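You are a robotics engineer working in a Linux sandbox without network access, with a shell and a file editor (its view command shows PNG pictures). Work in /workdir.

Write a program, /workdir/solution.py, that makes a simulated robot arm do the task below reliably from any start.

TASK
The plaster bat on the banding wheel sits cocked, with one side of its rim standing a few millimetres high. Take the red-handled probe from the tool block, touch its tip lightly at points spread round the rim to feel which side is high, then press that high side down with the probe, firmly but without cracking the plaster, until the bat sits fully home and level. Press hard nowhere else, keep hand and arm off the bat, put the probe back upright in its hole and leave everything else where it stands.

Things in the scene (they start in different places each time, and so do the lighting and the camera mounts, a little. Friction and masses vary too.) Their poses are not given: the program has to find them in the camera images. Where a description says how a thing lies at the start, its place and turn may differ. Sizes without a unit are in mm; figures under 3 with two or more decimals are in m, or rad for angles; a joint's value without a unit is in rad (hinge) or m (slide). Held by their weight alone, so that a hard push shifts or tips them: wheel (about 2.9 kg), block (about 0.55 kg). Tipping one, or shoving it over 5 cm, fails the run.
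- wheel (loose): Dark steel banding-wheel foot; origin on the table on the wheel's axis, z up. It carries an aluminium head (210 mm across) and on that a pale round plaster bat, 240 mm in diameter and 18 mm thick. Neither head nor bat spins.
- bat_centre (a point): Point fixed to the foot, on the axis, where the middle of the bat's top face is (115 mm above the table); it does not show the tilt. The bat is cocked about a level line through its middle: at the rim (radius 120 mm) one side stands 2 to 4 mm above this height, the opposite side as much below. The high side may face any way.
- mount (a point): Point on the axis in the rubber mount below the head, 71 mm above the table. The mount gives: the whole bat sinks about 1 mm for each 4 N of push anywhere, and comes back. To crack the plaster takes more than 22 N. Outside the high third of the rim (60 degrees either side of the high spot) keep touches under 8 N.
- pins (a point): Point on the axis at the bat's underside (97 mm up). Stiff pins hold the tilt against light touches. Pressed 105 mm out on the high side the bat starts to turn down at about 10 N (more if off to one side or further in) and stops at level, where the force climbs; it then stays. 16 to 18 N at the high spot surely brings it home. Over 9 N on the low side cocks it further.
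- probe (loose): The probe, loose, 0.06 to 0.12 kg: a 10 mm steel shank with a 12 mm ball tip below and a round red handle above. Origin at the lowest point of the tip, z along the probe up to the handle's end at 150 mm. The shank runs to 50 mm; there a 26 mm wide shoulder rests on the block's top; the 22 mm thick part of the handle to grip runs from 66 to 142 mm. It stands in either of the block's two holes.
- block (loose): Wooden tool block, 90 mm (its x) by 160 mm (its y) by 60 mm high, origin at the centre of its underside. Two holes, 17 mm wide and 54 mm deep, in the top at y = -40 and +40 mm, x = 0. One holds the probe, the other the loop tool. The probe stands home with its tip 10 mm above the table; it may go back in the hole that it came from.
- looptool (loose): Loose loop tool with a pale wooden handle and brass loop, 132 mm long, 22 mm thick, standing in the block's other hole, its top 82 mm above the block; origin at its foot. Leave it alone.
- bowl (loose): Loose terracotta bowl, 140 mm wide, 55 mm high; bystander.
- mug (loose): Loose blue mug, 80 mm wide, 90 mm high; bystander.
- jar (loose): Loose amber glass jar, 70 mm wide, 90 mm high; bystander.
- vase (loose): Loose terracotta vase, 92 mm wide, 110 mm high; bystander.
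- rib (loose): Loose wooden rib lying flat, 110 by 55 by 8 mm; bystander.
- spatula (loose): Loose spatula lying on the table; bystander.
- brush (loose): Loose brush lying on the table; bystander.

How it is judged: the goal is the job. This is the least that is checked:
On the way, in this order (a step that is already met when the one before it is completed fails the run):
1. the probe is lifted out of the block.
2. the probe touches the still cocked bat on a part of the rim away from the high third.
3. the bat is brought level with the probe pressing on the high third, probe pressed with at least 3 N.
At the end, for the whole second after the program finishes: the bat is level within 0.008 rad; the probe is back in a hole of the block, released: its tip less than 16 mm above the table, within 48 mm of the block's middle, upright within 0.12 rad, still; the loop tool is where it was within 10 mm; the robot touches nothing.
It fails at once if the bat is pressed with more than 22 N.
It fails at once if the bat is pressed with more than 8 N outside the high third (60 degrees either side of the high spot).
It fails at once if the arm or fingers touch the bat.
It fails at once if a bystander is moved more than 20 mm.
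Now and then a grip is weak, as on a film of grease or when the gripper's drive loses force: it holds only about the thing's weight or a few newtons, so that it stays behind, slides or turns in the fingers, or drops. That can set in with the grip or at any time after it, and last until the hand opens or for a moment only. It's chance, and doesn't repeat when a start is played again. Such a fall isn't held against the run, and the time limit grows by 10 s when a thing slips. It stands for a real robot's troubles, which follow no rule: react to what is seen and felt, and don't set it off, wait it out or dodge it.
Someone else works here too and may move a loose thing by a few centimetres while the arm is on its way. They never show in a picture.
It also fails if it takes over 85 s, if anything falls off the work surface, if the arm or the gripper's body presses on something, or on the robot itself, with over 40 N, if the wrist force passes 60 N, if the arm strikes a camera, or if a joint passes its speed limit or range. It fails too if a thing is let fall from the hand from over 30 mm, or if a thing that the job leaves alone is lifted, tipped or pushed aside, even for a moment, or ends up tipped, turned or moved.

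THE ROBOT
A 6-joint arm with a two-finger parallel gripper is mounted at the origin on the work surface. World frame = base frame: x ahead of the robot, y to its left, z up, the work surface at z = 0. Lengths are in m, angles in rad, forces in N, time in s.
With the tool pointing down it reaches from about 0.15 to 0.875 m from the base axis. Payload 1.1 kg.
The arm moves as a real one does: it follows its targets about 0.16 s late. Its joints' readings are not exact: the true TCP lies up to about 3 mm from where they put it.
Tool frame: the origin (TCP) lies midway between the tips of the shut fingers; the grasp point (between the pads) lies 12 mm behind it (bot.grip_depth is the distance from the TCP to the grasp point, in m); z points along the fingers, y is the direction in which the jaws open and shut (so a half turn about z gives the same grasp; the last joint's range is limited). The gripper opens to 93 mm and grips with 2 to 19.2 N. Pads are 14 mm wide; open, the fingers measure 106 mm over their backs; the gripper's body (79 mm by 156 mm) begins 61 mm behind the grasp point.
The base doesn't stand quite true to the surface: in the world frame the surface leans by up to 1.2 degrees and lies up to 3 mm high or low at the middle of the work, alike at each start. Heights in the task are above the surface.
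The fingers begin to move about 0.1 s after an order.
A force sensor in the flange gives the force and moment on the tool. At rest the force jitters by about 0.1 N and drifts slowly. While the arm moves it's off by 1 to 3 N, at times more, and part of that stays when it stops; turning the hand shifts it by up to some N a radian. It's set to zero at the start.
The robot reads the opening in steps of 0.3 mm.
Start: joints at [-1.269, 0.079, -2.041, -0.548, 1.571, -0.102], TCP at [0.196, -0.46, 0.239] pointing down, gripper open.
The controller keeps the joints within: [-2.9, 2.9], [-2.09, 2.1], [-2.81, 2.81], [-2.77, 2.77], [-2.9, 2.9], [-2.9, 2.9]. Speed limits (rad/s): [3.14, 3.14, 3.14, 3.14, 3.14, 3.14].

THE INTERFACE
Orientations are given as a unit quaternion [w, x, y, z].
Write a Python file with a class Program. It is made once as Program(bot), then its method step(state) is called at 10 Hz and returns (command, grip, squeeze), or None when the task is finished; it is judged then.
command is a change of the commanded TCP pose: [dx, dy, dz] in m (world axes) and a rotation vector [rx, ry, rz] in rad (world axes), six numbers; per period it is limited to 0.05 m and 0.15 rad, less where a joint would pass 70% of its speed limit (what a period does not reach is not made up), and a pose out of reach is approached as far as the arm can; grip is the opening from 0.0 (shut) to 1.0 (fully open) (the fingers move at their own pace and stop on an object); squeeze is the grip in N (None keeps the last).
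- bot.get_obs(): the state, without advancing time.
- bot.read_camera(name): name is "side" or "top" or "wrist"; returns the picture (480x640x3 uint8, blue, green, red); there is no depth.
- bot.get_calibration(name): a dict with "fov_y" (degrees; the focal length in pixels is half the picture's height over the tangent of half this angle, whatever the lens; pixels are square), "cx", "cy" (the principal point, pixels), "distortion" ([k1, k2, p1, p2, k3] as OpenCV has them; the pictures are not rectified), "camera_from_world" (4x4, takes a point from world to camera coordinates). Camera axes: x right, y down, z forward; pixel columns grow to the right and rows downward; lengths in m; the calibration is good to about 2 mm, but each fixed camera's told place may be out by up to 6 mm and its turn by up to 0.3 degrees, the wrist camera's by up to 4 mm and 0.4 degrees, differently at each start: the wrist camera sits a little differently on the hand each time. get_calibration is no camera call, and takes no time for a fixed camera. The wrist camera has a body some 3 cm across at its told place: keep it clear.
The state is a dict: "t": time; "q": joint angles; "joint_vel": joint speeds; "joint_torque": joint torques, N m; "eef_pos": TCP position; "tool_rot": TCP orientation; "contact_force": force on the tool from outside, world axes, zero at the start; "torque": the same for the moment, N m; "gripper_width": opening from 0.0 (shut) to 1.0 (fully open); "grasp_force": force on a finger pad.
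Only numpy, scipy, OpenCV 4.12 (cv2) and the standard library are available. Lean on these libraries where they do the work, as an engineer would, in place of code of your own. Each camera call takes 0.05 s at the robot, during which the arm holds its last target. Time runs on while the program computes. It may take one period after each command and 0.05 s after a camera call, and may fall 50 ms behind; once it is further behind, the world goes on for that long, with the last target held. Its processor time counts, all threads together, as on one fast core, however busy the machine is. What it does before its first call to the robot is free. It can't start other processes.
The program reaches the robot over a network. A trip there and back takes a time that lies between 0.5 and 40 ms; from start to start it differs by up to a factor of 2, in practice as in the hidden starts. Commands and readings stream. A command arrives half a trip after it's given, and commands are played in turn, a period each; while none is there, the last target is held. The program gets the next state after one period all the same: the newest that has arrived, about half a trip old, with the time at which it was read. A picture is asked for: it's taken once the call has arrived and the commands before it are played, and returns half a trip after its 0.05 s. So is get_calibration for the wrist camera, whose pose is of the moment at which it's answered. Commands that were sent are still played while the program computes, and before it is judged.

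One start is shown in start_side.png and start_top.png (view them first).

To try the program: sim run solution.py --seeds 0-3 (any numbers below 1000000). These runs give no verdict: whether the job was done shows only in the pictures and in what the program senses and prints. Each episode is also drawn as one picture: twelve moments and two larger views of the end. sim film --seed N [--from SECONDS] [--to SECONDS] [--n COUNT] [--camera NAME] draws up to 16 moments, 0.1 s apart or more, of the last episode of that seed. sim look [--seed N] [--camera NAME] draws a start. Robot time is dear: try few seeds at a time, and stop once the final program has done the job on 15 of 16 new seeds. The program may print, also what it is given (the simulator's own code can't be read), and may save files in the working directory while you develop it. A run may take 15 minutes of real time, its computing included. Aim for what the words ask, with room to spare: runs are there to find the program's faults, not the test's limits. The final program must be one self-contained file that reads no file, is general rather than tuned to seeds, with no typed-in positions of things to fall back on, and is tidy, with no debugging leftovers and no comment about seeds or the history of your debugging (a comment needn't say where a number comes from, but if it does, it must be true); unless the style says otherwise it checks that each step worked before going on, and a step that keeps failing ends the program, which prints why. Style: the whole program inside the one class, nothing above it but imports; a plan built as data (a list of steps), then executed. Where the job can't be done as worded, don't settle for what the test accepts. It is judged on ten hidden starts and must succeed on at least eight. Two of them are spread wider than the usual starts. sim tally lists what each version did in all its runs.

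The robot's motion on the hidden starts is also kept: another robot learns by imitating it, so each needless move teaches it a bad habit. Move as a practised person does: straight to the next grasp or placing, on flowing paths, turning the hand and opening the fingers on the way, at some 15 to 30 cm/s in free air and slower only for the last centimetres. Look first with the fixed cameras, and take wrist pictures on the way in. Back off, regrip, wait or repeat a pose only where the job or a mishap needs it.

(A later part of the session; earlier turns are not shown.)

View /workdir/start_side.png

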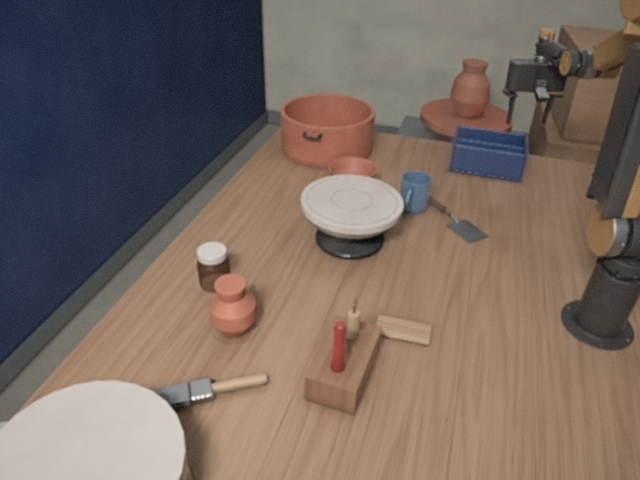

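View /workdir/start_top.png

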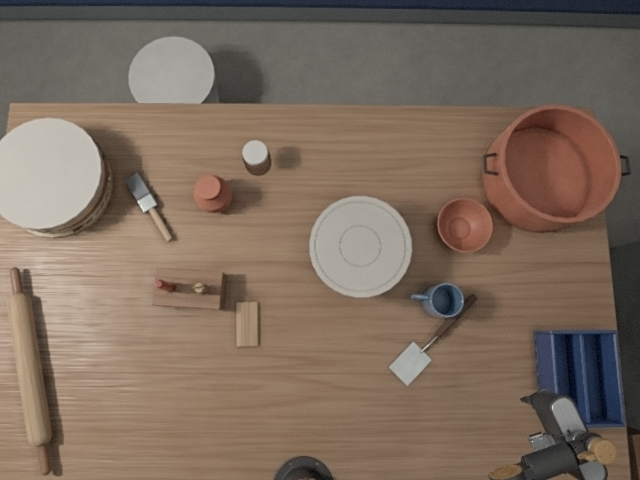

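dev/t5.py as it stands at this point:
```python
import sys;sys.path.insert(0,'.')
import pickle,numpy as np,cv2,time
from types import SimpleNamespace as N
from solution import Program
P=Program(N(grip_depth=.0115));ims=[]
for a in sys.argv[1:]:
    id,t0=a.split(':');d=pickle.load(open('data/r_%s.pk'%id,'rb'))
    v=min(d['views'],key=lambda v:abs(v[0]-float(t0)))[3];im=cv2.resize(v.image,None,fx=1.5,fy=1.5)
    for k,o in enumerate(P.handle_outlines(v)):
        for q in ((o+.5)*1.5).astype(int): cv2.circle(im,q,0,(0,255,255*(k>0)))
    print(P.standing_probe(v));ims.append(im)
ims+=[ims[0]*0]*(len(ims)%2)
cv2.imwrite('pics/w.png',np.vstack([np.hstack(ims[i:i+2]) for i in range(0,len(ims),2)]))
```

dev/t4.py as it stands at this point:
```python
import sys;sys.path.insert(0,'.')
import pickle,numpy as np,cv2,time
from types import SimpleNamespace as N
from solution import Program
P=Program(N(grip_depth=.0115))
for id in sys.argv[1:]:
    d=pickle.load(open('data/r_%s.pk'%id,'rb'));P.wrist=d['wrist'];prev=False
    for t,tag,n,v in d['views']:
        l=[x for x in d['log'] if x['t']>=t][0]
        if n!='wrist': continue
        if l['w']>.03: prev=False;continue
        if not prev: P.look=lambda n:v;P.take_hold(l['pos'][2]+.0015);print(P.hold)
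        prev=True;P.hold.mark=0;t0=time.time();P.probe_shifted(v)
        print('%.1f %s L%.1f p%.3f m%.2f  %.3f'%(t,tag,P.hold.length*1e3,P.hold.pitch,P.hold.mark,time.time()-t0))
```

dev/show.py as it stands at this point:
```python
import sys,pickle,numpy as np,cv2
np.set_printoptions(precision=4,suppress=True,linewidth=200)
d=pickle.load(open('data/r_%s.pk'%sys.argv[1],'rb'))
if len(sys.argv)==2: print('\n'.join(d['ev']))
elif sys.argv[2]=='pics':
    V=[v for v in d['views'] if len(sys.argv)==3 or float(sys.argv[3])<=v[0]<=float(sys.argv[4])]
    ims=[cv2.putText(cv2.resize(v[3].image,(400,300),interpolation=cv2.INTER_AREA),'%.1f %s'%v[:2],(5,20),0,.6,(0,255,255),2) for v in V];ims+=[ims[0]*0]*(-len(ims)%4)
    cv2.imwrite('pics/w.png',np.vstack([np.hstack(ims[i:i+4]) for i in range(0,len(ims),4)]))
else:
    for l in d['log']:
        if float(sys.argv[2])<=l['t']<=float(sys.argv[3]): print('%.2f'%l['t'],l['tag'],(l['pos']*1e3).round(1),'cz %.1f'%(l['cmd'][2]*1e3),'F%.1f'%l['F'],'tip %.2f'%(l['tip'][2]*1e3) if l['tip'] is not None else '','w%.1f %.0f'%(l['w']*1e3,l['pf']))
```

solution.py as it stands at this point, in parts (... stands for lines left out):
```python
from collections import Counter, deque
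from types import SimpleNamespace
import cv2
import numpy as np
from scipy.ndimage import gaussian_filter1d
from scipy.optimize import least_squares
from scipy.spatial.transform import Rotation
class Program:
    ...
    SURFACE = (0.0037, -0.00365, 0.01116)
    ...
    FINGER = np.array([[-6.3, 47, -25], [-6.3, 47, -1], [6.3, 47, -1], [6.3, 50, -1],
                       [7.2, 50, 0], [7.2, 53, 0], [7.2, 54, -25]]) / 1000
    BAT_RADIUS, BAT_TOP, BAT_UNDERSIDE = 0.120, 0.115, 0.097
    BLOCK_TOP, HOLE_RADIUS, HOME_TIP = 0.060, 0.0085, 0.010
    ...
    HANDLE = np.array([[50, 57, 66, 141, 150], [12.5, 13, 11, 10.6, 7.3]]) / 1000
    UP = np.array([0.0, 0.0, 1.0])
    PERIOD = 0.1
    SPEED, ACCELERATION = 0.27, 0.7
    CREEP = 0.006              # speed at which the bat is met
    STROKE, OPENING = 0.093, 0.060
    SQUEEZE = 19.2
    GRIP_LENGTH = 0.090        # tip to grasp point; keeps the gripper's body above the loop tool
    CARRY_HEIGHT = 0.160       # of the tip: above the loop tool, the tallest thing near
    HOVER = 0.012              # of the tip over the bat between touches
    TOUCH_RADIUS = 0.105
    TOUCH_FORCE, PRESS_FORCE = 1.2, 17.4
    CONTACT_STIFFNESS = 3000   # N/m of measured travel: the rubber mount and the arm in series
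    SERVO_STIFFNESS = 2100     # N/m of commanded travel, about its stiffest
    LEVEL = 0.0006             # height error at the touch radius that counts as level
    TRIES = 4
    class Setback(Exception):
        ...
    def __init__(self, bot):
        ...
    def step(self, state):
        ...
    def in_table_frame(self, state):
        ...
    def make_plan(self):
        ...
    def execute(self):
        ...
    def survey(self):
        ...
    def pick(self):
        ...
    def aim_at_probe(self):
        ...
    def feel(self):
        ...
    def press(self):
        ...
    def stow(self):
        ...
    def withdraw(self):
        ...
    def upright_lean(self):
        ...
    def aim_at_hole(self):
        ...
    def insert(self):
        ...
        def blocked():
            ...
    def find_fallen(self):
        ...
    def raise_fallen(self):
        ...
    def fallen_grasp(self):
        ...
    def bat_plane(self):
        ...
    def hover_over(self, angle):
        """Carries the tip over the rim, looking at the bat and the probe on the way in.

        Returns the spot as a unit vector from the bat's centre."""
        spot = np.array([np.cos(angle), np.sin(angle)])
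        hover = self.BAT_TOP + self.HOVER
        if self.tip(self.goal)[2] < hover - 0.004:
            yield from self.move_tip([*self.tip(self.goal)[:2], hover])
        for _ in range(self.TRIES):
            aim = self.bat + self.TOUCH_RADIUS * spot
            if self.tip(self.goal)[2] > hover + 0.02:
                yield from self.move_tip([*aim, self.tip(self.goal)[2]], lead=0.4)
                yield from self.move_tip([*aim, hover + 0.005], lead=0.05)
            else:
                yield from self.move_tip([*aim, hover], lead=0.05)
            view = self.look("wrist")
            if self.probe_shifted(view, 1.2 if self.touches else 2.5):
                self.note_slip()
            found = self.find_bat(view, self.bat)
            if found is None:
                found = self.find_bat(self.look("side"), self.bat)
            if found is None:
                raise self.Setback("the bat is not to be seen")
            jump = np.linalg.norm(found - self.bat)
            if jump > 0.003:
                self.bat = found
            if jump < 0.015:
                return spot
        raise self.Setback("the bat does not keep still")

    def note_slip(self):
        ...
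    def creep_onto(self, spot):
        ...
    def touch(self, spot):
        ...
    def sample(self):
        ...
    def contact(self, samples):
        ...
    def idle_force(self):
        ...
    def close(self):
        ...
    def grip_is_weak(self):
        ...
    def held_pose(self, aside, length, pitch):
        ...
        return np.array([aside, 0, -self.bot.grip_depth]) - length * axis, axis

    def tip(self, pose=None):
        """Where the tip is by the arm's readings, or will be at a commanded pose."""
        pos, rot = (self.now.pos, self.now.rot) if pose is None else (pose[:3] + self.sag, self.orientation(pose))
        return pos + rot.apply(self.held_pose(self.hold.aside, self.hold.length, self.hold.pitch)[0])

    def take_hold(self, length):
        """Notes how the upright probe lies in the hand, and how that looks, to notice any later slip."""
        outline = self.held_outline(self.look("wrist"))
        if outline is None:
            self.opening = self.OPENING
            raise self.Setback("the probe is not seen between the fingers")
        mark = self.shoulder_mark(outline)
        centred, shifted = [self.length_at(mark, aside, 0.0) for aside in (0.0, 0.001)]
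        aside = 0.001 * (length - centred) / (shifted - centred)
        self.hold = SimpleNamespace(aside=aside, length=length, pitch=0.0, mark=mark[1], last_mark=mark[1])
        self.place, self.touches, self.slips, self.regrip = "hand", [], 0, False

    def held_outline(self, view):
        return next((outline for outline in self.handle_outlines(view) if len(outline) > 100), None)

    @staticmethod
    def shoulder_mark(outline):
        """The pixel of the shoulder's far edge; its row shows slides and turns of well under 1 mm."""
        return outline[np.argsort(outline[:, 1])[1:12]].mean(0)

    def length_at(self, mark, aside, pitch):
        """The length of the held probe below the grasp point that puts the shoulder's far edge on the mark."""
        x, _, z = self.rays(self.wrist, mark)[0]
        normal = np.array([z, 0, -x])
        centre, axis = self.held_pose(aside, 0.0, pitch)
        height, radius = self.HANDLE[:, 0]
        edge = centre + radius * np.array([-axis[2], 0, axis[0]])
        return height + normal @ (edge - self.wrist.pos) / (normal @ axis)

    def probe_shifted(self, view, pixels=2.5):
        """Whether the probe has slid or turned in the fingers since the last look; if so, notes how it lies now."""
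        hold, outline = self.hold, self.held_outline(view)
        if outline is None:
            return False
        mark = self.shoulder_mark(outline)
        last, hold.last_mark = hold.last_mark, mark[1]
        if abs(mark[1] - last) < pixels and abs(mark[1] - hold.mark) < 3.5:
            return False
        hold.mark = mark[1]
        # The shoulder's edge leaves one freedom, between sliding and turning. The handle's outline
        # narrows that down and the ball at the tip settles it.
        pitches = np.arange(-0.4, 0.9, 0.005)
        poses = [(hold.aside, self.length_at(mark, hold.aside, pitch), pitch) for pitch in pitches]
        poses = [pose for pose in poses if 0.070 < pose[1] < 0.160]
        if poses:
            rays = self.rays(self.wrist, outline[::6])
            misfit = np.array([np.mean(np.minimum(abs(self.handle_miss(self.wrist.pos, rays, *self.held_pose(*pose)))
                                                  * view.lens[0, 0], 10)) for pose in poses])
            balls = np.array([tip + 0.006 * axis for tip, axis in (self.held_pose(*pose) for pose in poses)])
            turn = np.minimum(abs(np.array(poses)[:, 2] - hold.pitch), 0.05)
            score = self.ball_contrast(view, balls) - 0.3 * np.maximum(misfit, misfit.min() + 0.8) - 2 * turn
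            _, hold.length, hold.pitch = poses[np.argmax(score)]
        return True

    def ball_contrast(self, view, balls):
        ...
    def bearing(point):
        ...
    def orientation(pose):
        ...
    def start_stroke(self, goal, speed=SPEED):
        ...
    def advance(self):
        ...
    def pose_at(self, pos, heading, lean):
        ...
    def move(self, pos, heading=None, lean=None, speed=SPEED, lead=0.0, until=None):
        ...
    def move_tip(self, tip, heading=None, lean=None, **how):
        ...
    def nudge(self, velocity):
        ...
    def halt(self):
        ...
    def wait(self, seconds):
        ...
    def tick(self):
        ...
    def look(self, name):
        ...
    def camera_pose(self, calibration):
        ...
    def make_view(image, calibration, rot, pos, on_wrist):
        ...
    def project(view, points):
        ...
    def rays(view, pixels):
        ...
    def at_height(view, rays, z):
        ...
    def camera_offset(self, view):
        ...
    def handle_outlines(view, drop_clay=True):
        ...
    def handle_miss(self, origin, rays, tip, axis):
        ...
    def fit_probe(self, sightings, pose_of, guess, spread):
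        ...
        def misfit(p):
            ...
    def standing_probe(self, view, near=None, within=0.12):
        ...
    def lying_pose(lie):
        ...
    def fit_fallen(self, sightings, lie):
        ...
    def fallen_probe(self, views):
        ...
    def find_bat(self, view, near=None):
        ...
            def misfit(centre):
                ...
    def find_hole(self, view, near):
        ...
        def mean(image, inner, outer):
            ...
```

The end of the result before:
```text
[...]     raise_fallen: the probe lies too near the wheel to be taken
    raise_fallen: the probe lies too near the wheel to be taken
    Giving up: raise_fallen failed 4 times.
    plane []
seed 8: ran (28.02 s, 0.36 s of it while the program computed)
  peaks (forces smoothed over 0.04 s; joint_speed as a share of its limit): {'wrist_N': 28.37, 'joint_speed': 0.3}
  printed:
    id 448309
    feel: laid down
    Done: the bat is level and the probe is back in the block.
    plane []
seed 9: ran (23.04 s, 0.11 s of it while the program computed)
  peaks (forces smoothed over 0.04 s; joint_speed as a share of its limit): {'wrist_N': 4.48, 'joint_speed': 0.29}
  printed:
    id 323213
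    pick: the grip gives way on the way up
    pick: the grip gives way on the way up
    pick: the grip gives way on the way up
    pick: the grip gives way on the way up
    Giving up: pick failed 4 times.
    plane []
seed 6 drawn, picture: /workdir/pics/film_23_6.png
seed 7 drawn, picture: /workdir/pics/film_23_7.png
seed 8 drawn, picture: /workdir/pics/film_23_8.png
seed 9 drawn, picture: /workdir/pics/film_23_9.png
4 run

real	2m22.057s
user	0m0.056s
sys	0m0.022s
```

```bash
cd /workdir; for i in 674014 237976 448309 323213; do python3 dev/show.py $i | tail -n +9; echo; done; python3 dev/show.py 674014 pics 8 40; python3 dev/t5.py 323213:5.9 323213:6.9 >/dev/null; cp pics/w.png pics/w2.png;python3 dev/show.py 674014 pics 8 40
```

View /workdir/pics/w.png

View /workdir/pics/w2.png

```text
5.92 shoulder_mark [275.5486 275.6041] 
6.90 shoulder_mark [276.4367 275.9596] 
6.90 probe_shifted False [0.0007 0.0905 0.    ]
6.90 == feel
10.08 SETBACK laid down
10.08 == find_fallen
10.98 standing_probe None 
10.98 standing_probe None 
10.98 fit_fallen [ 0.5826  0.0734  0.1044  1.7817 -0.9334  2.7894] 
10.98 fallen_probe [ 0.5826  0.0734  0.1044  1.7817 -0.9334] 
11.58 standing_probe None 
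11.58 standing_probe None 
11.58 fit_fallen [ 0.5827  0.0728  0.1065  1.7796 -0.95    2.6072] 
11.58 fallen_probe [ 0.5827  0.0728  0.1065  1.7796 -0.95  ] 
11.58 find_bat [ 0.642  -0.1938] 
11.58 == raise_fallen
11.58 fallen_grasp [ 0.5793  0.0888  0.0757 -1.362   0.    ] 
12.62 fit_fallen [0.5904 0.0686 0.1003 4.9656 1.0285 4.1091] 
12.62 SETBACK the probe does not lie still
12.62 == find_fallen
13.01 standing_probe None 
13.01 standing_probe None 
13.01 fit_fallen [ 0.5717  0.1029  0.1321  1.833  -0.3241  0.8504] 
13.01 fallen_probe [ 0.5717  0.1029  0.1321  1.833  -0.3241] 
13.62 standing_probe None 
13.62 standing_probe None 
13.62 fit_fallen [ 0.5719  0.1027  0.132   1.8309 -0.3377  0.9229] 
13.62 fallen_probe [ 0.5719  0.1027  0.132   1.8309 -0.3377] 
13.62 find_bat [ 0.6417 -0.1938] 
13.62 == raise_fallen
13.62 fallen_grasp [ 0.5651  0.1282  0.1147 -1.3107  0.    ] 
14.67 fit_fallen [ 0.5927  0.1093  0.0322  1.4134 -0.6264  2.6338] 
14.67 fallen_grasp [ 0.5962  0.1317  0.0078 -1.7282  0.    ] 
15.95 fit_fallen [ 0.5943  0.069   0.0797  0.3492 -1.3667  3.9802] 
15.95 fallen_grasp [ 0.5997  0.071   0.0443 -2.6822  0.    ] 
19.50 SETBACK the fingers have no firm hold of the handle
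19.50 == find_fallen
20.50 standing_probe None 
20.50 standing_probe None 
20.50 fit_fallen [ 0.4923  0.0042  0.0102  3.7644 -0.0816  0.7386] 
20.50 fallen_probe [ 0.4923  0.0042  0.0102  3.7644 -0.0816] 
21.12 standing_probe None 
21.12 standing_probe None 
21.12 fit_fallen [ 0.4924  0.0031  0.0095  3.7749 -0.0877  0.7003] 
21.12 fallen_probe [ 0.4924  0.0031  0.0095  3.7749 -0.0877] 
21.12 find_bat [ 0.6424 -0.1938] 
21.12 == raise_fallen
21.12 fallen_grasp [ 0.4699 -0.0134  0.003   0.6333  0.    ] 
25.07 fit_fallen [0.4923 0.0091 0.0072 3.6901 0.0105 1.237 ] 
25.07 fallen_grasp [ 0.4684 -0.0055  0.003   0.5485  0.    ] 
26.11 fit_fallen [0.4932 0.0091 0.0093 3.6924 0.0197 1.1712] 
26.11 fallen_grasp [ 0.4694 -0.0055  0.003   0.5508  0.    ] 
31.34 shoulder_mark [279.4623 176.5692] 
31.34 probe_shifted True [0.     0.1299 0.515 ]
31.34 == stow
33.42 shoulder_mark [278.5435 177.4325] 
33.42 probe_shifted False [0.     0.1299 0.515 ]
33.42 find_hole [0.6622 0.2708] 
34.01 shoulder_mark [278.4635 178.2595] 
34.01 probe_shifted False [0.     0.1299 0.515 ]
34.01 find_hole [0.6622 0.2723] 
34.69 == insert
36.69 == withdraw
37.49 standing_probe [0.6633 0.274 ] 

5.49 shoulder_mark [271.5409 274.3857] 
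6.48 shoulder_mark [270.464  275.9513] 
6.48 probe_shifted False [0.0003 0.0911 0.    ]
6.48 == feel
9.38 SETBACK laid down
9.38 == find_fallen
10.28 standing_probe None 
10.28 standing_probe None 
10.28 fit_fallen [ 0.5307  0.0808  0.0086  5.9272 -0.0305  0.9419] 
10.28 fallen_probe [ 0.5307  0.0808  0.0086  5.9272 -0.0305] 
10.85 standing_probe None 
10.85 standing_probe None 
10.85 fit_fallen [ 0.5306  0.0808  0.0089  5.9247 -0.0346  0.9318] 
10.85 fallen_probe [ 0.5306  0.0808  0.0089  5.9247 -0.0346] 
10.85 find_bat [ 0.642  -0.0351] 
10.85 == raise_fallen
10.85 SETBACK the probe lies too near the wheel to be taken
10.85 == find_fallen
11.31 standing_probe None 
11.31 standing_probe None 
11.31 fit_fallen [ 0.5309  0.0807  0.0085  5.9259 -0.0355  0.9413] 
11.31 fallen_probe [ 0.5309  0.0807  0.0085  5.9259 -0.0355] 
11.97 standing_probe None 
11.97 standing_probe None 
11.97 fit_fallen [ 0.5308  0.0808  0.0087  5.9267 -0.0375  0.9499] 
11.97 fallen_probe [ 0.5308  0.0808  0.0087  5.9267 -0.0375] 
11.97 find_bat [ 0.6421 -0.0351] 
11.97 == raise_fallen
11.97 SETBACK the probe lies too near the wheel to be taken
11.97 == find_fallen
12.45 standing_probe None 
12.45 standing_probe None 
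12.45 fit_fallen [ 0.5306  0.0808  0.0087  5.9265 -0.033   0.9245] 
12.45 fallen_probe [ 0.5306  0.0808  0.0087  5.9265 -0.033 ] 
13.12 standing_probe None 
13.12 standing_probe None 
13.12 fit_fallen [ 0.5307  0.0808  0.0086  5.9272 -0.035   0.924 ] 
13.12 fallen_probe [ 0.5307  0.0808  0.0086  5.9272 -0.035 ] 
13.12 find_bat [ 0.642  -0.0351] 
13.12 == raise_fallen
13.12 SETBACK the probe lies too near the wheel to be taken
13.12 == find_fallen
13.57 standing_probe None 
13.57 standing_probe None 
13.57 fit_fallen [ 0.5308  0.0808  0.0086  5.9286 -0.0287  0.9376] 
13.57 fallen_probe [ 0.5308  0.0808  0.0086  5.9286 -0.0287] 
14.23 standing_probe None 
14.23 standing_probe None 
14.23 fit_fallen [ 0.5307  0.0807  0.0086  5.9266 -0.0352  0.9504] 
14.23 fallen_probe [ 0.5307  0.0807  0.0086  5.9266 -0.0352] 
14.23 find_bat [ 0.642  -0.0351] 
14.23 == raise_fallen
14.23 SETBACK the probe lies too near the wheel to be taken

5.89 shoulder_mark [270.8152 276.8914] 
6.88 shoulder_mark [271.3182 277.2207] 
6.88 probe_shifted False [-0.0003  0.091   0.    ]
6.88 == feel
10.07 SETBACK laid down
10.07 == find_fallen
10.97 standing_probe None 
10.97 standing_probe None 
10.97 fit_fallen [0.313  0.1926 0.015  2.8691 0.022  1.2581] 
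10.97 fallen_probe [0.313  0.1926 0.015  2.8691 0.022 ] 
11.66 standing_probe None 
11.66 standing_probe None 
11.66 fit_fallen [ 0.3225  0.2578  0.0223  3.0583 -0.0558  0.7709] 
11.66 fallen_probe [ 0.3225  0.2578  0.0223  3.0583 -0.0558] 
12.32 standing_probe None 
12.32 standing_probe None 
12.32 fit_fallen [ 0.3235  0.2707  0.0187  3.0839 -0.0415  0.729 ] 
12.32 fallen_probe [ 0.3235  0.2707  0.0187  3.0839 -0.0415] 
12.96 standing_probe None 
12.96 standing_probe None 
12.96 fit_fallen [ 0.3238  0.2713  0.0179  3.0816 -0.0354  0.7234] 
12.96 fallen_probe [ 0.3238  0.2713  0.0179  3.0816 -0.0354] 
12.96 find_bat [ 0.4325 -0.075 ] 
12.96 == raise_fallen
12.96 fallen_grasp [ 0.2959  0.273   0.009  -0.0599  0.    ] 
14.93 fit_fallen [ 0.3225  0.276   0.0114  3.0554 -0.0422  0.8948] 
14.93 fallen_grasp [ 0.2946  0.2784  0.003  -0.0862  0.    ] 
15.93 fit_fallen [0.3232 0.2756 0.0098 3.0596 0.0266 1.0707] 
15.93 fallen_grasp [ 0.2953  0.2779  0.003  -0.082   0.    ] 
21.12 shoulder_mark [274.4704 195.6976] 
21.12 probe_shifted True [0.     0.1301 0.37  ]
21.12 == stow
22.52 shoulder_mark [275.3647 195.8664] 
22.52 probe_shifted False [0.     0.1301 0.37  ]
22.52 find_hole [0.5076 0.3335] 
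23.11 shoulder_mark [276.5437 195.9699] 
23.11 probe_shifted False [0.     0.1301 0.37  ]
23.11 find_hole [0.5081 0.3335] 
23.81 == insert
25.81 == withdraw
26.61 standing_probe [0.5089 0.3351] 

5.55 shoulder_mark [278.1131 273.1053] 
6.54 shoulder_mark [245.2445 346.8019] 
6.54 probe_shifted True [0.0002 0.0915 0.    ]
6.54 SETBACK the grip gives way on the way up
6.54 == stow
7.13 shoulder_mark [254.0132 350.7079] 
7.13 probe_shifted True [0.0002 0.0915 0.    ]
7.13 find_hole [0.3705 0.273 ] 
7.88 == insert
9.88 == pick
10.07 standing_probe [0.3695 0.2717] 
10.68 shoulder_mark [275.0893 274.586 ] 
11.68 shoulder_mark [267.4947 348.5631] 
11.68 probe_shifted True [0.0004 0.0895 0.    ]
11.68 SETBACK the grip gives way on the way up
11.68 == stow
12.27 shoulder_mark [252.4142 348.0693] 
12.27 probe_shifted False [0.0004 0.0895 0.    ]
12.27 find_hole [0.3705 0.2732] 
12.96 == insert
14.96 == pick
15.06 standing_probe [0.3694 0.2719] 
15.65 shoulder_mark [275.8509 275.0375] 
16.65 shoulder_mark [248.4978 347.4614] 
16.65 probe_shifted True [-0.0001  0.09    0.    ]
16.65 SETBACK the grip gives way on the way up
16.65 == stow
17.25 shoulder_mark [238.8947 353.0925] 
17.25 probe_shifted True [-0.0001  0.09    0.    ]
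17.25 find_hole [0.3704 0.2729] 
17.94 == insert
19.94 == pick
20.04 standing_probe [0.3695 0.2717] 
20.63 shoulder_mark [276.134  274.9385] 
21.62 shoulder_mark [256.4015 342.215 ] 
21.62 probe_shifted True [0.   0.09 0.  ]
21.62 SETBACK the grip gives way on the way up
```

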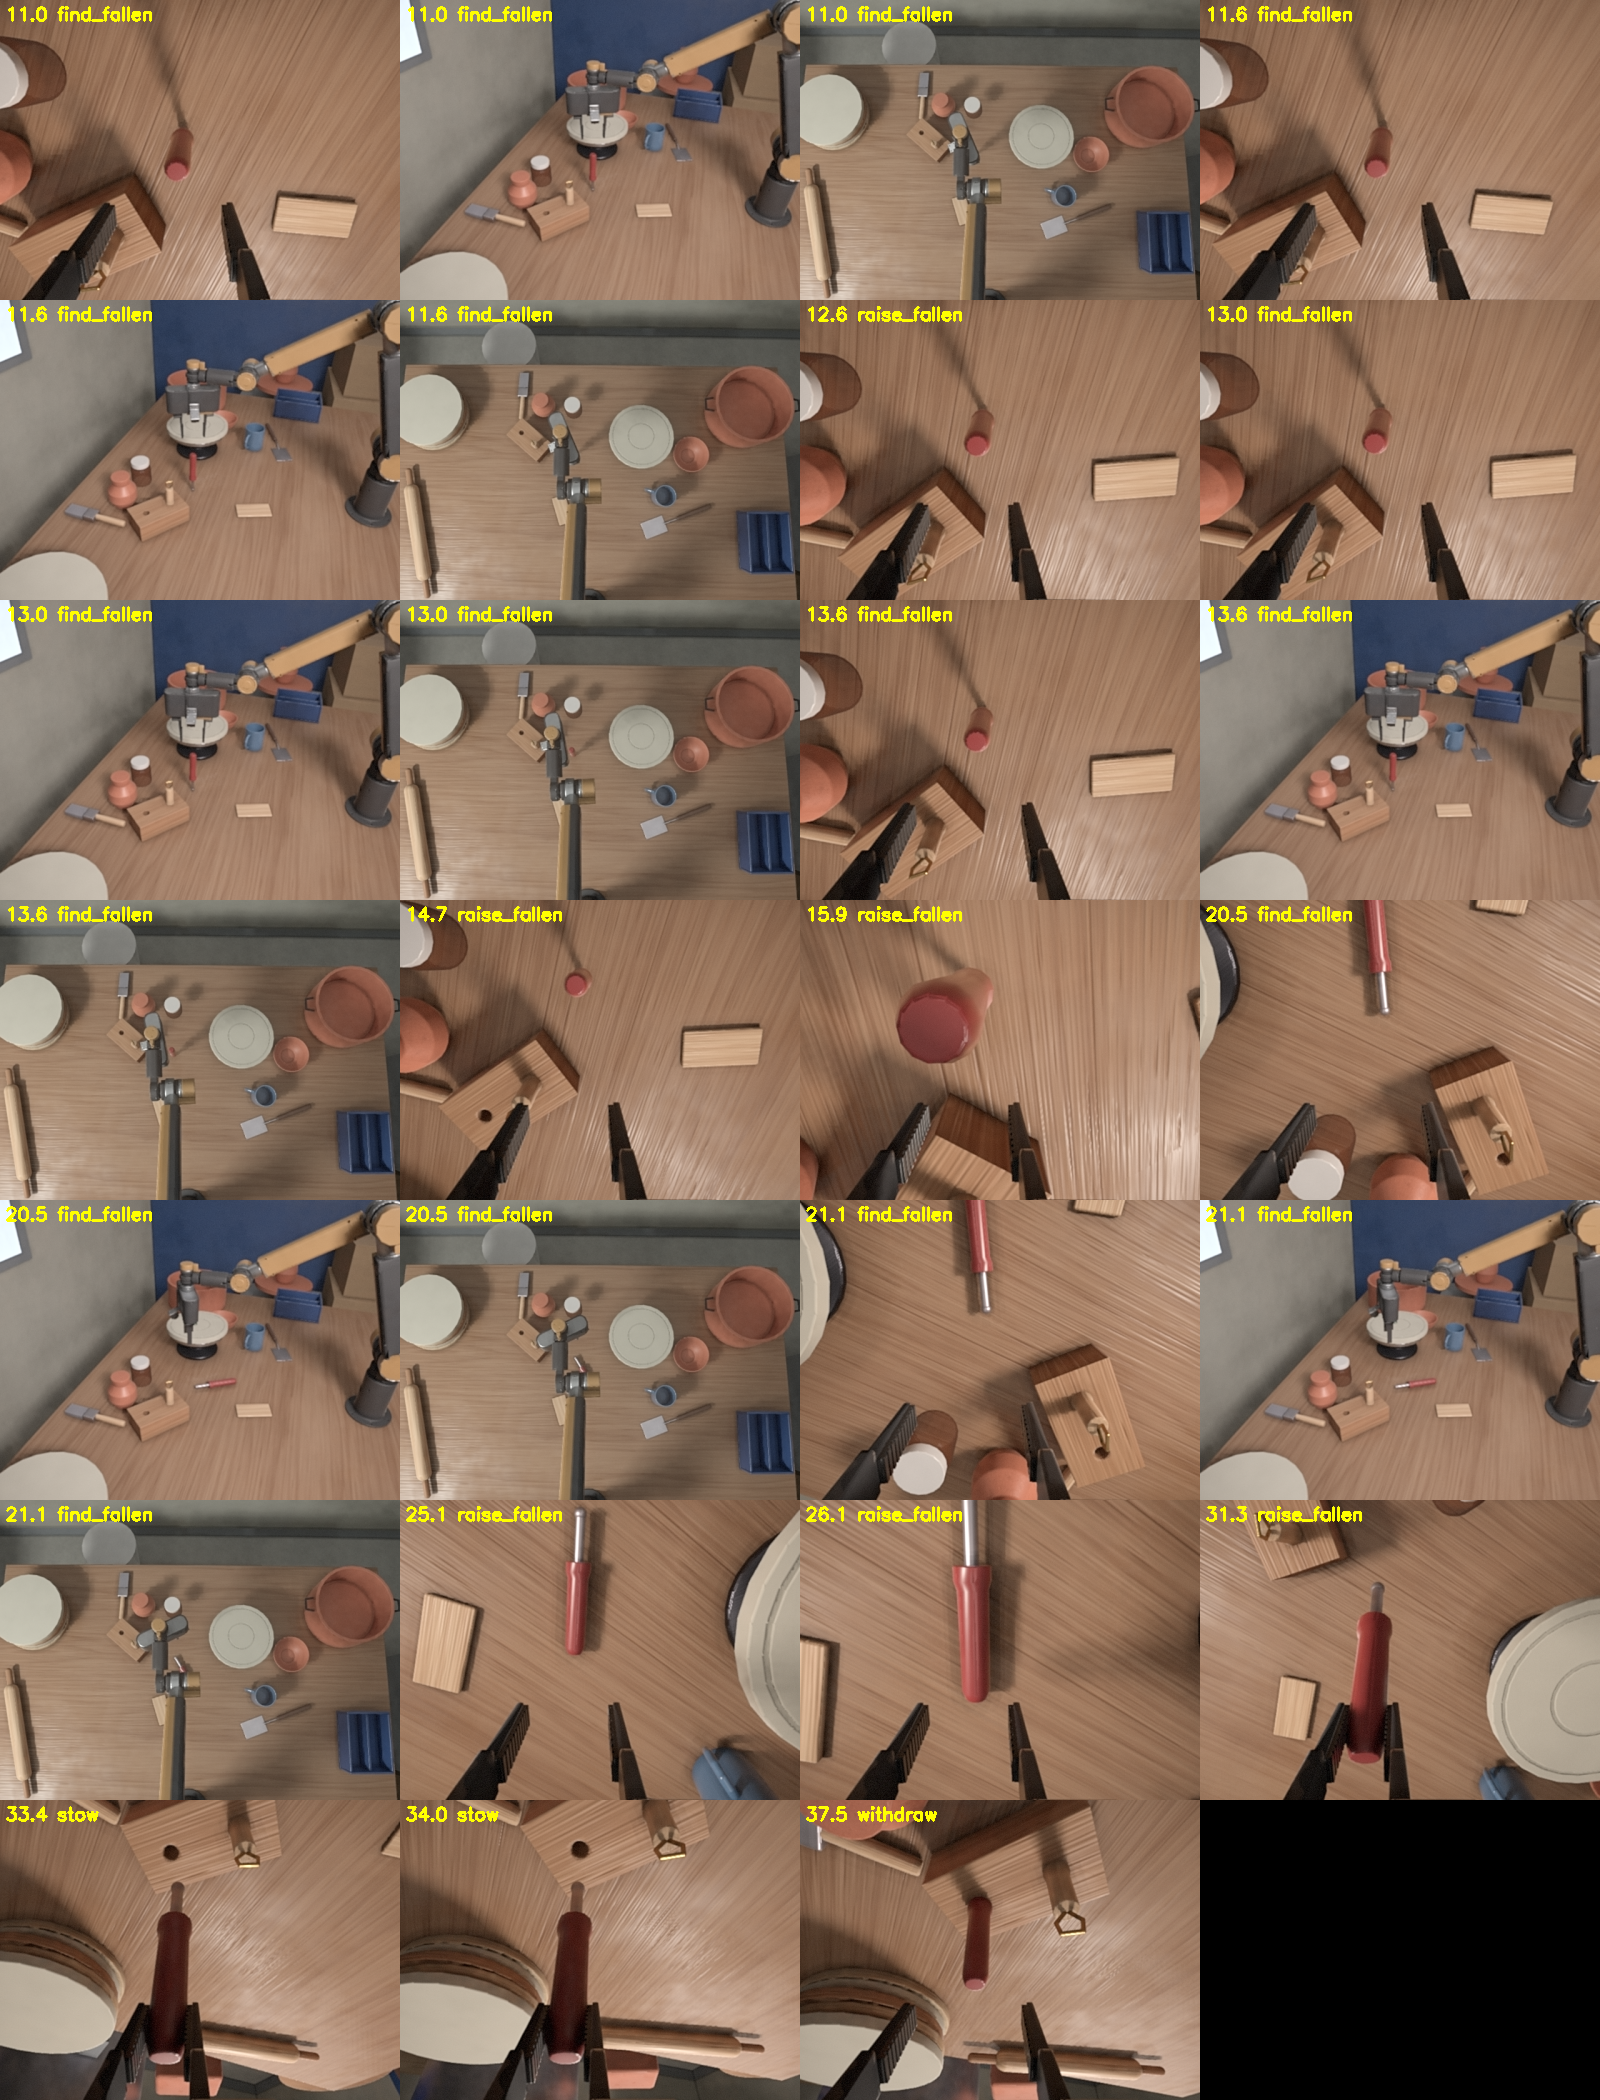

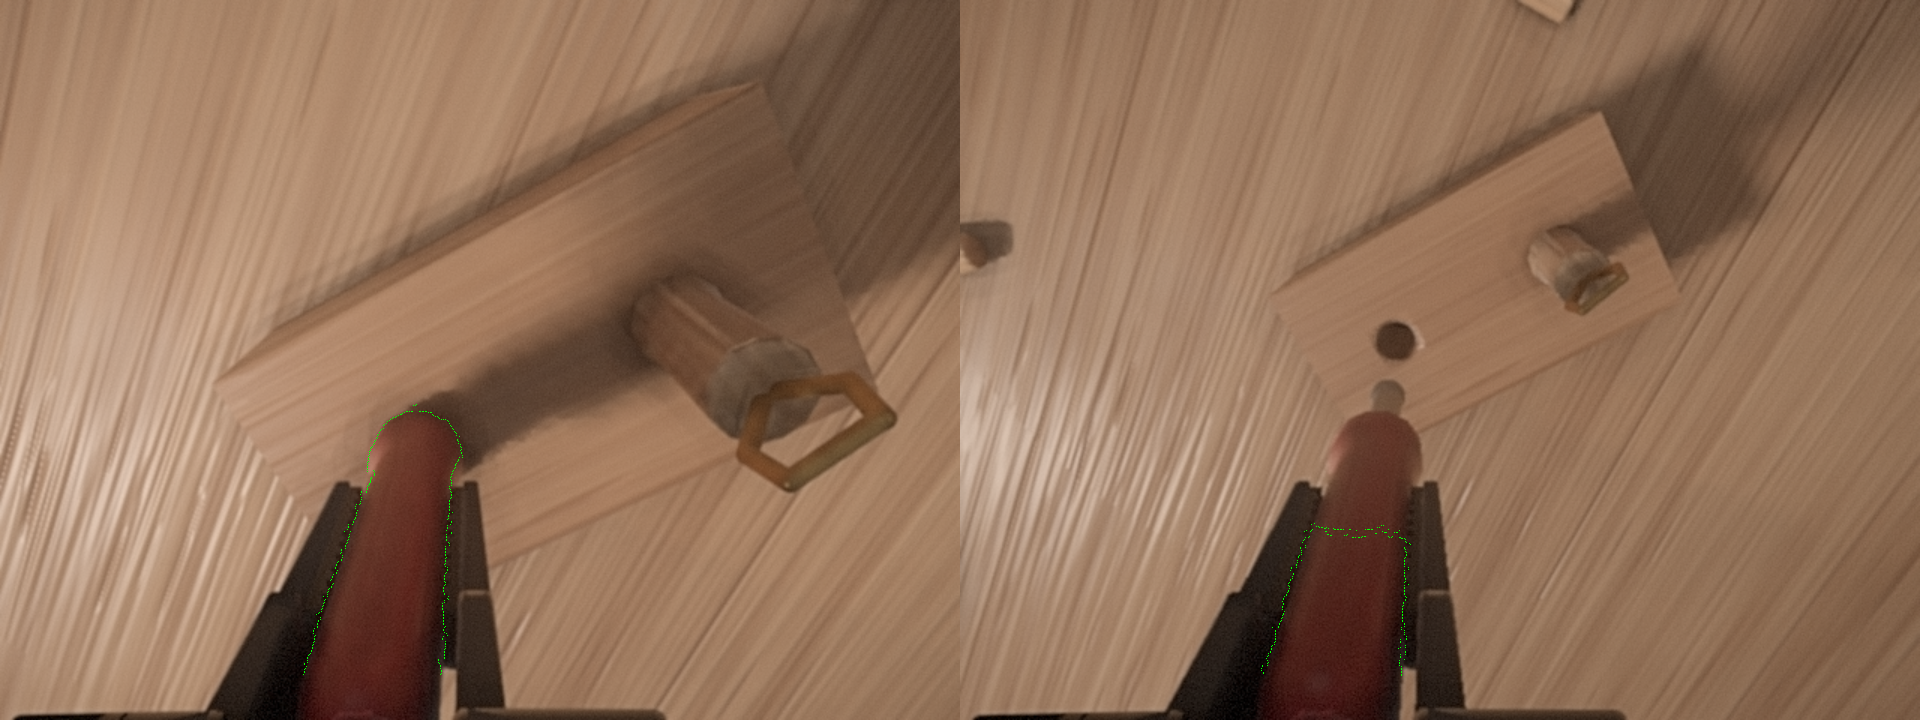

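```bash
cd /workdir; python3 - <<'E'
s=open('solution.py').read()
a=s.index("    def take_hold");b=s.index("    def length_at")
s=s[:a]+'''    def take_hold(self, length):
        """Notes how the upright probe lies in the hand, and how that looks, to notice any later slip."""
        expected = self.project(self.wrist, self.shoulder_edge(0.0, length, 0.0))[0, 1]
        mark = self.shoulder_mark(self.look("wrist"), expected)
        centred, shifted = [self.length_at(mark, aside, 0.0) for aside in (0.0, 0.001)]
        aside = 0.001 * (length - centred) / (shifted - centred)
        if abs(aside) > 0.006:
            self.opening = self.OPENING
            raise self.Setback("the probe is not seen between the fingers")
        self.hold = SimpleNamespace(aside=aside, length=length, pitch=0.0, mark=mark[1], last_mark=mark[1])
        self.place, self.touches, self.slips, self.regrip = "hand", [], 0, False

    def shoulder_edge(self, aside, length, pitch):
        """The point of the held probe's shoulder that stands out furthest in the wrist picture."""
        tip, axis = self.held_pose(aside, length, pitch)
        height, radius = self.HANDLE[:, 0]
        return tip + height * axis + radius * np.array([-axis[2], 0, axis[0]])

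    def shoulder_mark(self, view, last_row):
        """The pixel of that point: the top of the arc at which the redness ends."""
        left = int(self.project(self.wrist, self.shoulder_edge(0.0, 0.11, 0.0))[0, 0]) - 32
        blue, green, red = cv2.split(view.image[:360, left:left + 65].astype(np.float32) + 10)
        crimson = np.log(red * blue / green ** 2)
        rows, cols = np.mgrid[-12:13, -16:17]
        depth = rows - cols ** 2 / 62
        kernel = depth * np.exp(-depth ** 2 / 8)
        step = cv2.filter2D(crimson, -1, kernel / kernel[kernel > 0].sum())[:, 20:45]
        familiar = 1 + 0.6 * (abs(np.arange(360) - last_row) < 8)
        score = step * familiar[:, None]
        score[:80] = score[340:] = 0
        row, col = np.unravel_index(np.argmax(score), score.shape)
        peak = np.maximum(step[row - 3:row + 4, col] - 0.6 * step[row, col], 1e-6)
        return np.array([left + 20 + col, row + np.average(np.arange(-3, 4), weights=peak)])

'''+s[b:]
a=s.index("        centre, axis = self.held_pose(aside, 0.0, pitch)");b=s.index("        last, hold.last_mark")
s=s[:a]+'''        axis = self.held_pose(aside, 0.0, pitch)[1]
        return normal @ (self.shoulder_edge(aside, 0.0, pitch) - self.wrist.pos) / (normal @ axis)

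    def probe_shifted(self, view, pixels=3.0):
        """Whether the probe has slid or turned in the fingers since the last look; if so, notes how it lies now."""
        hold = self.hold
        mark = self.shoulder_mark(view, hold.last_mark)
'''+s[b:]
s=s.replace("abs(mark[1] - hold.mark) < 3.5","abs(mark[1] - hold.mark) < 4").replace("1.2 if self.touches else 2.5","1.7 if self.touches else 3.0")
s=s.replace('''        if poses:
            rays = self.rays(self.wrist, outline[::6])
''','''        outlines = [outline for outline in self.handle_outlines(view) if len(outline) > 100]
        if poses and outlines:
            rays = self.rays(self.wrist, outlines[0][::6])
''')
open('solution.py','w').write(s)
E
cat > dev/t4.py <<'E'
import sys;sys.path.insert(0,'.')
import pickle,numpy as np,cv2,time,glob
from types import SimpleNamespace as N
from solution import Program
P=Program(N(grip_depth=.0115))
for f in (['data/r_%s.pk'%i for i in sys.argv[1:]] or sorted(glob.glob('data/r_*'))):
    d=pickle.load(open(f,'rb'));P.wrist=d['wrist'];last=None;out=[]
    for t,tag,n,v in d['views']:
        l=[x for x in d['log'] if x['t']>=t][0]
        if n!='wrist': continue
        if l['w']>.03: last=None;continue
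        if last is None: out.append('|')
        m=P.shoulder_mark(v,np.inf);last=m[1];out.append('%.1f'%m[1])
    print(f[7:13],'exp %.1f'%P.project(P.wrist,P.shoulder_edge(0,.0905,0))[0,1],*out)
E
python3 dev/t4.py; python3 dev/show.py 448309 15.5 26 | awk 'NR%2==0'
```

```text
020951 exp 266.5 | 264.7 265.5 265.3 265.5 265.8 265.9 265.9 265.3 265.6
113719 exp 279.7 | 280.0 279.9 280.3 281.1 280.9 280.8 280.5 281.1 280.9 280.3 280.3 281.2 280.9 280.9 281.0 280.3 280.1
147088 exp 274.9 | 274.3 275.4 275.2 275.4 275.7 275.5 275.4 276.0 276.5 276.4
229969 exp 270.3 | 270.1 271.1 271.1 271.9 271.6 271.9 272.1 272.4 271.5 272.8 274.6 275.4 275.4 275.0 275.7 275.9 275.8 275.9
237976 exp 275.7 | 275.4 276.1
255112 exp 280.6 | 278.4 279.8 279.5 279.7 280.1 279.6 279.8 281.2 281.2
323213 exp 274.5 | 274.4 274.8 274.5 | 276.1 276.4 276.4 | 275.5 275.8 275.7 | 275.4 275.9
448309 exp 276.7 | 277.4 277.9 | 196.3 196.2 196.2
640348 exp 280.4 | 279.9 280.8 280.7 281.3 281.0 280.9 280.9 281.5 281.5 282.4 281.8 281.7 281.7 281.6 | 281.6 282.6 282.3 283.0 282.8 282.7 282.5 282.8 282.6
674014 exp 277.2 | 275.6 276.3 | 178.5 178.6 178.6
15.63 raise_fallen [296.4 276.1 113.2] cz 64.3 F1.1  w44.9 0
15.83 raise_fallen [294.7 277.   75.4] cz 62.0 F-0.4  w44.9 0
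16.12 raise_fallen [294.9 278.   63.4] cz 48.2 F-0.0  w44.9 0
16.32 raise_fallen [295.6 278.6  58.1] cz 24.5 F1.1  w44.9 0
16.52 raise_fallen [295.4 278.1  36.8] cz 14.6 F-0.3  w44.9 0
16.73 raise_fallen [294.5 277.2  19. ] cz 8.6 F0.4  w44.9 0
16.93 raise_fallen [294.8 277.3  12.4] cz 2.6 F0.5  w44.9 0
17.12 raise_fallen [295.3 277.5   6.5] cz 2.0 F0.3  w44.9 0
17.32 raise_fallen [295.2 277.4   3.1] cz 2.0 F-0.0  w36.8 0
17.52 raise_fallen [295.3 277.5   3. ] cz 5.4 F-0.4  w21.1 19
17.73 raise_fallen [295.1 277.4   3.2] cz 27.1 F-1.0  w21.7 2
17.93 raise_fallen [297.3 277.1  16.9] cz 46.5 F-1.0  w21.7 2
18.12 raise_fallen [302.8 277.   37.8] cz 64.3 F-1.0  w21.7 2
18.32 raise_fallen [312.  276.3  57.2] cz 80.6 F-1.2  w21.7 2
18.52 raise_fallen [324.  275.2  73.3] cz 92.2 F-0.7  w21.7 2
18.73 raise_fallen [338.4 274.   87.3] cz 102.2 F-0.8  w21.7 2
18.93 raise_fallen [355.9 272.6  98.9] cz 109.4 F-1.0  w21.7 2
19.12 raise_fallen [374.2 271.2 107.9] cz 112.5 F-0.3  w21.7 2
19.32 raise_fallen [392.6 269.6 112.7] cz 114.2 F-1.4  w21.7 2
19.52 raise_fallen [411.3 268.  114.5] cz 114.2 F-0.8  w21.7 2
19.73 raise_fallen [416.5 267.4 115. ] cz 114.2 F-0.9  w21.7 2
19.93 raise_fallen [416.7 267.6 115.2] cz 114.2 F-0.9  w21.4 19
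20.12 raise_fallen [416.8 267.6 115.3] cz 117.7 F-1.2 tip -0.20 w21.4 19
20.32 raise_fallen [416.5 267.4 115.2] cz 145.7 F-1.1 tip -0.26 w21.4 19
20.52 raise_fallen [416.4 267.2 130.7] cz 197.2 F-2.6 tip 15.28 w21.4 19
20.73 raise_fallen [417.1 267.5 172.4] cz 247.2 F-1.3 tip 56.89 w21.4 19
20.93 raise_fallen [417.7 267.9 225. ] cz 272.2 F-1.3 tip 109.57 w21.4 19
21.12 stow [417.5 267.8 262.9] cz 271.1 F-1.0 tip 153.32 w21.4 19
21.42 stow [417.1 267.7 274.3] cz 269.8 F-1.4 tip 164.67 w21.4 19
21.62 stow [422.  271.5 271.2] cz 271.5 F-2.1 tip 160.57 w21.4 19
21.82 stow [435.4 281.3 272.2] cz 273.3 F-1.4 tip 159.33 w21.4 19
22.02 stow [452.4 293.6 273.7] cz 275.1 F-1.6 tip 158.46 w21.4 19
22.22 stow [469.8 306.2 275.4] cz 276.9 F-2.4 tip 158.23 w21.4 19
22.42 stow [486.8 318.5 276.9] cz 278.0 F-2.5 tip 158.39 w21.4 19
22.71 stow [504.4 330.9 278.2] cz 264.3 F-3.2 tip 158.94 w21.4 19
22.91 stow [508.5 334.5 274.9] cz 237.4 F-1.7 tip 155.55 w21.4 19
23.11 stow [507.9 335.1 249.8] cz 229.8 F-2.8 tip 130.48 w21.4 19
23.41 stow [506.7 336.7 234.1] cz 204.4 F-2.6 tip 114.81 w21.4 19
23.61 stow [506.6 337.  218.7] cz 184.9 F-2.4 tip 99.34 w21.4 19
23.81 insert [505.9 336.7 192.8] cz 182.9 F-3.0 tip 73.47 w21.4 19
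24.01 insert [506.2 336.9 185.4] cz 179.7 F-2.5 tip 66.11 w21.4 19
24.21 insert [506.3 337.  182.6] cz 176.5 F-2.9 tip 63.27 w21.4 19
24.41 insert [506.2 336.9 179.1] cz 173.3 F-2.9 tip 59.75 w21.4 19
24.61 insert [506.2 336.9 175.8] cz 170.3 F-2.5 tip 56.50 w21.4 19
24.81 insert [506.1 336.9 172.6] cz 158.9 F-2.5 tip 53.30 w21.4 19
25.01 insert [506.4 337.1 166.5] cz 142.9 F-2.0 tip 47.17 w21.4 19
25.21 insert [506.1 336.9 151. ] cz 130.5 F-2.6 tip 31.64 w21.4 19
25.41 insert [506.  336.8 136. ] cz 128.8 F-3.0 tip 16.65 w21.4 19
25.61 insert [507.8 338.  133.8] cz 128.8 F8.1  w21.4 19
25.81 withdraw [506.2 337.1 129.8] cz 132.1 F-1.6  w53.3 0
```

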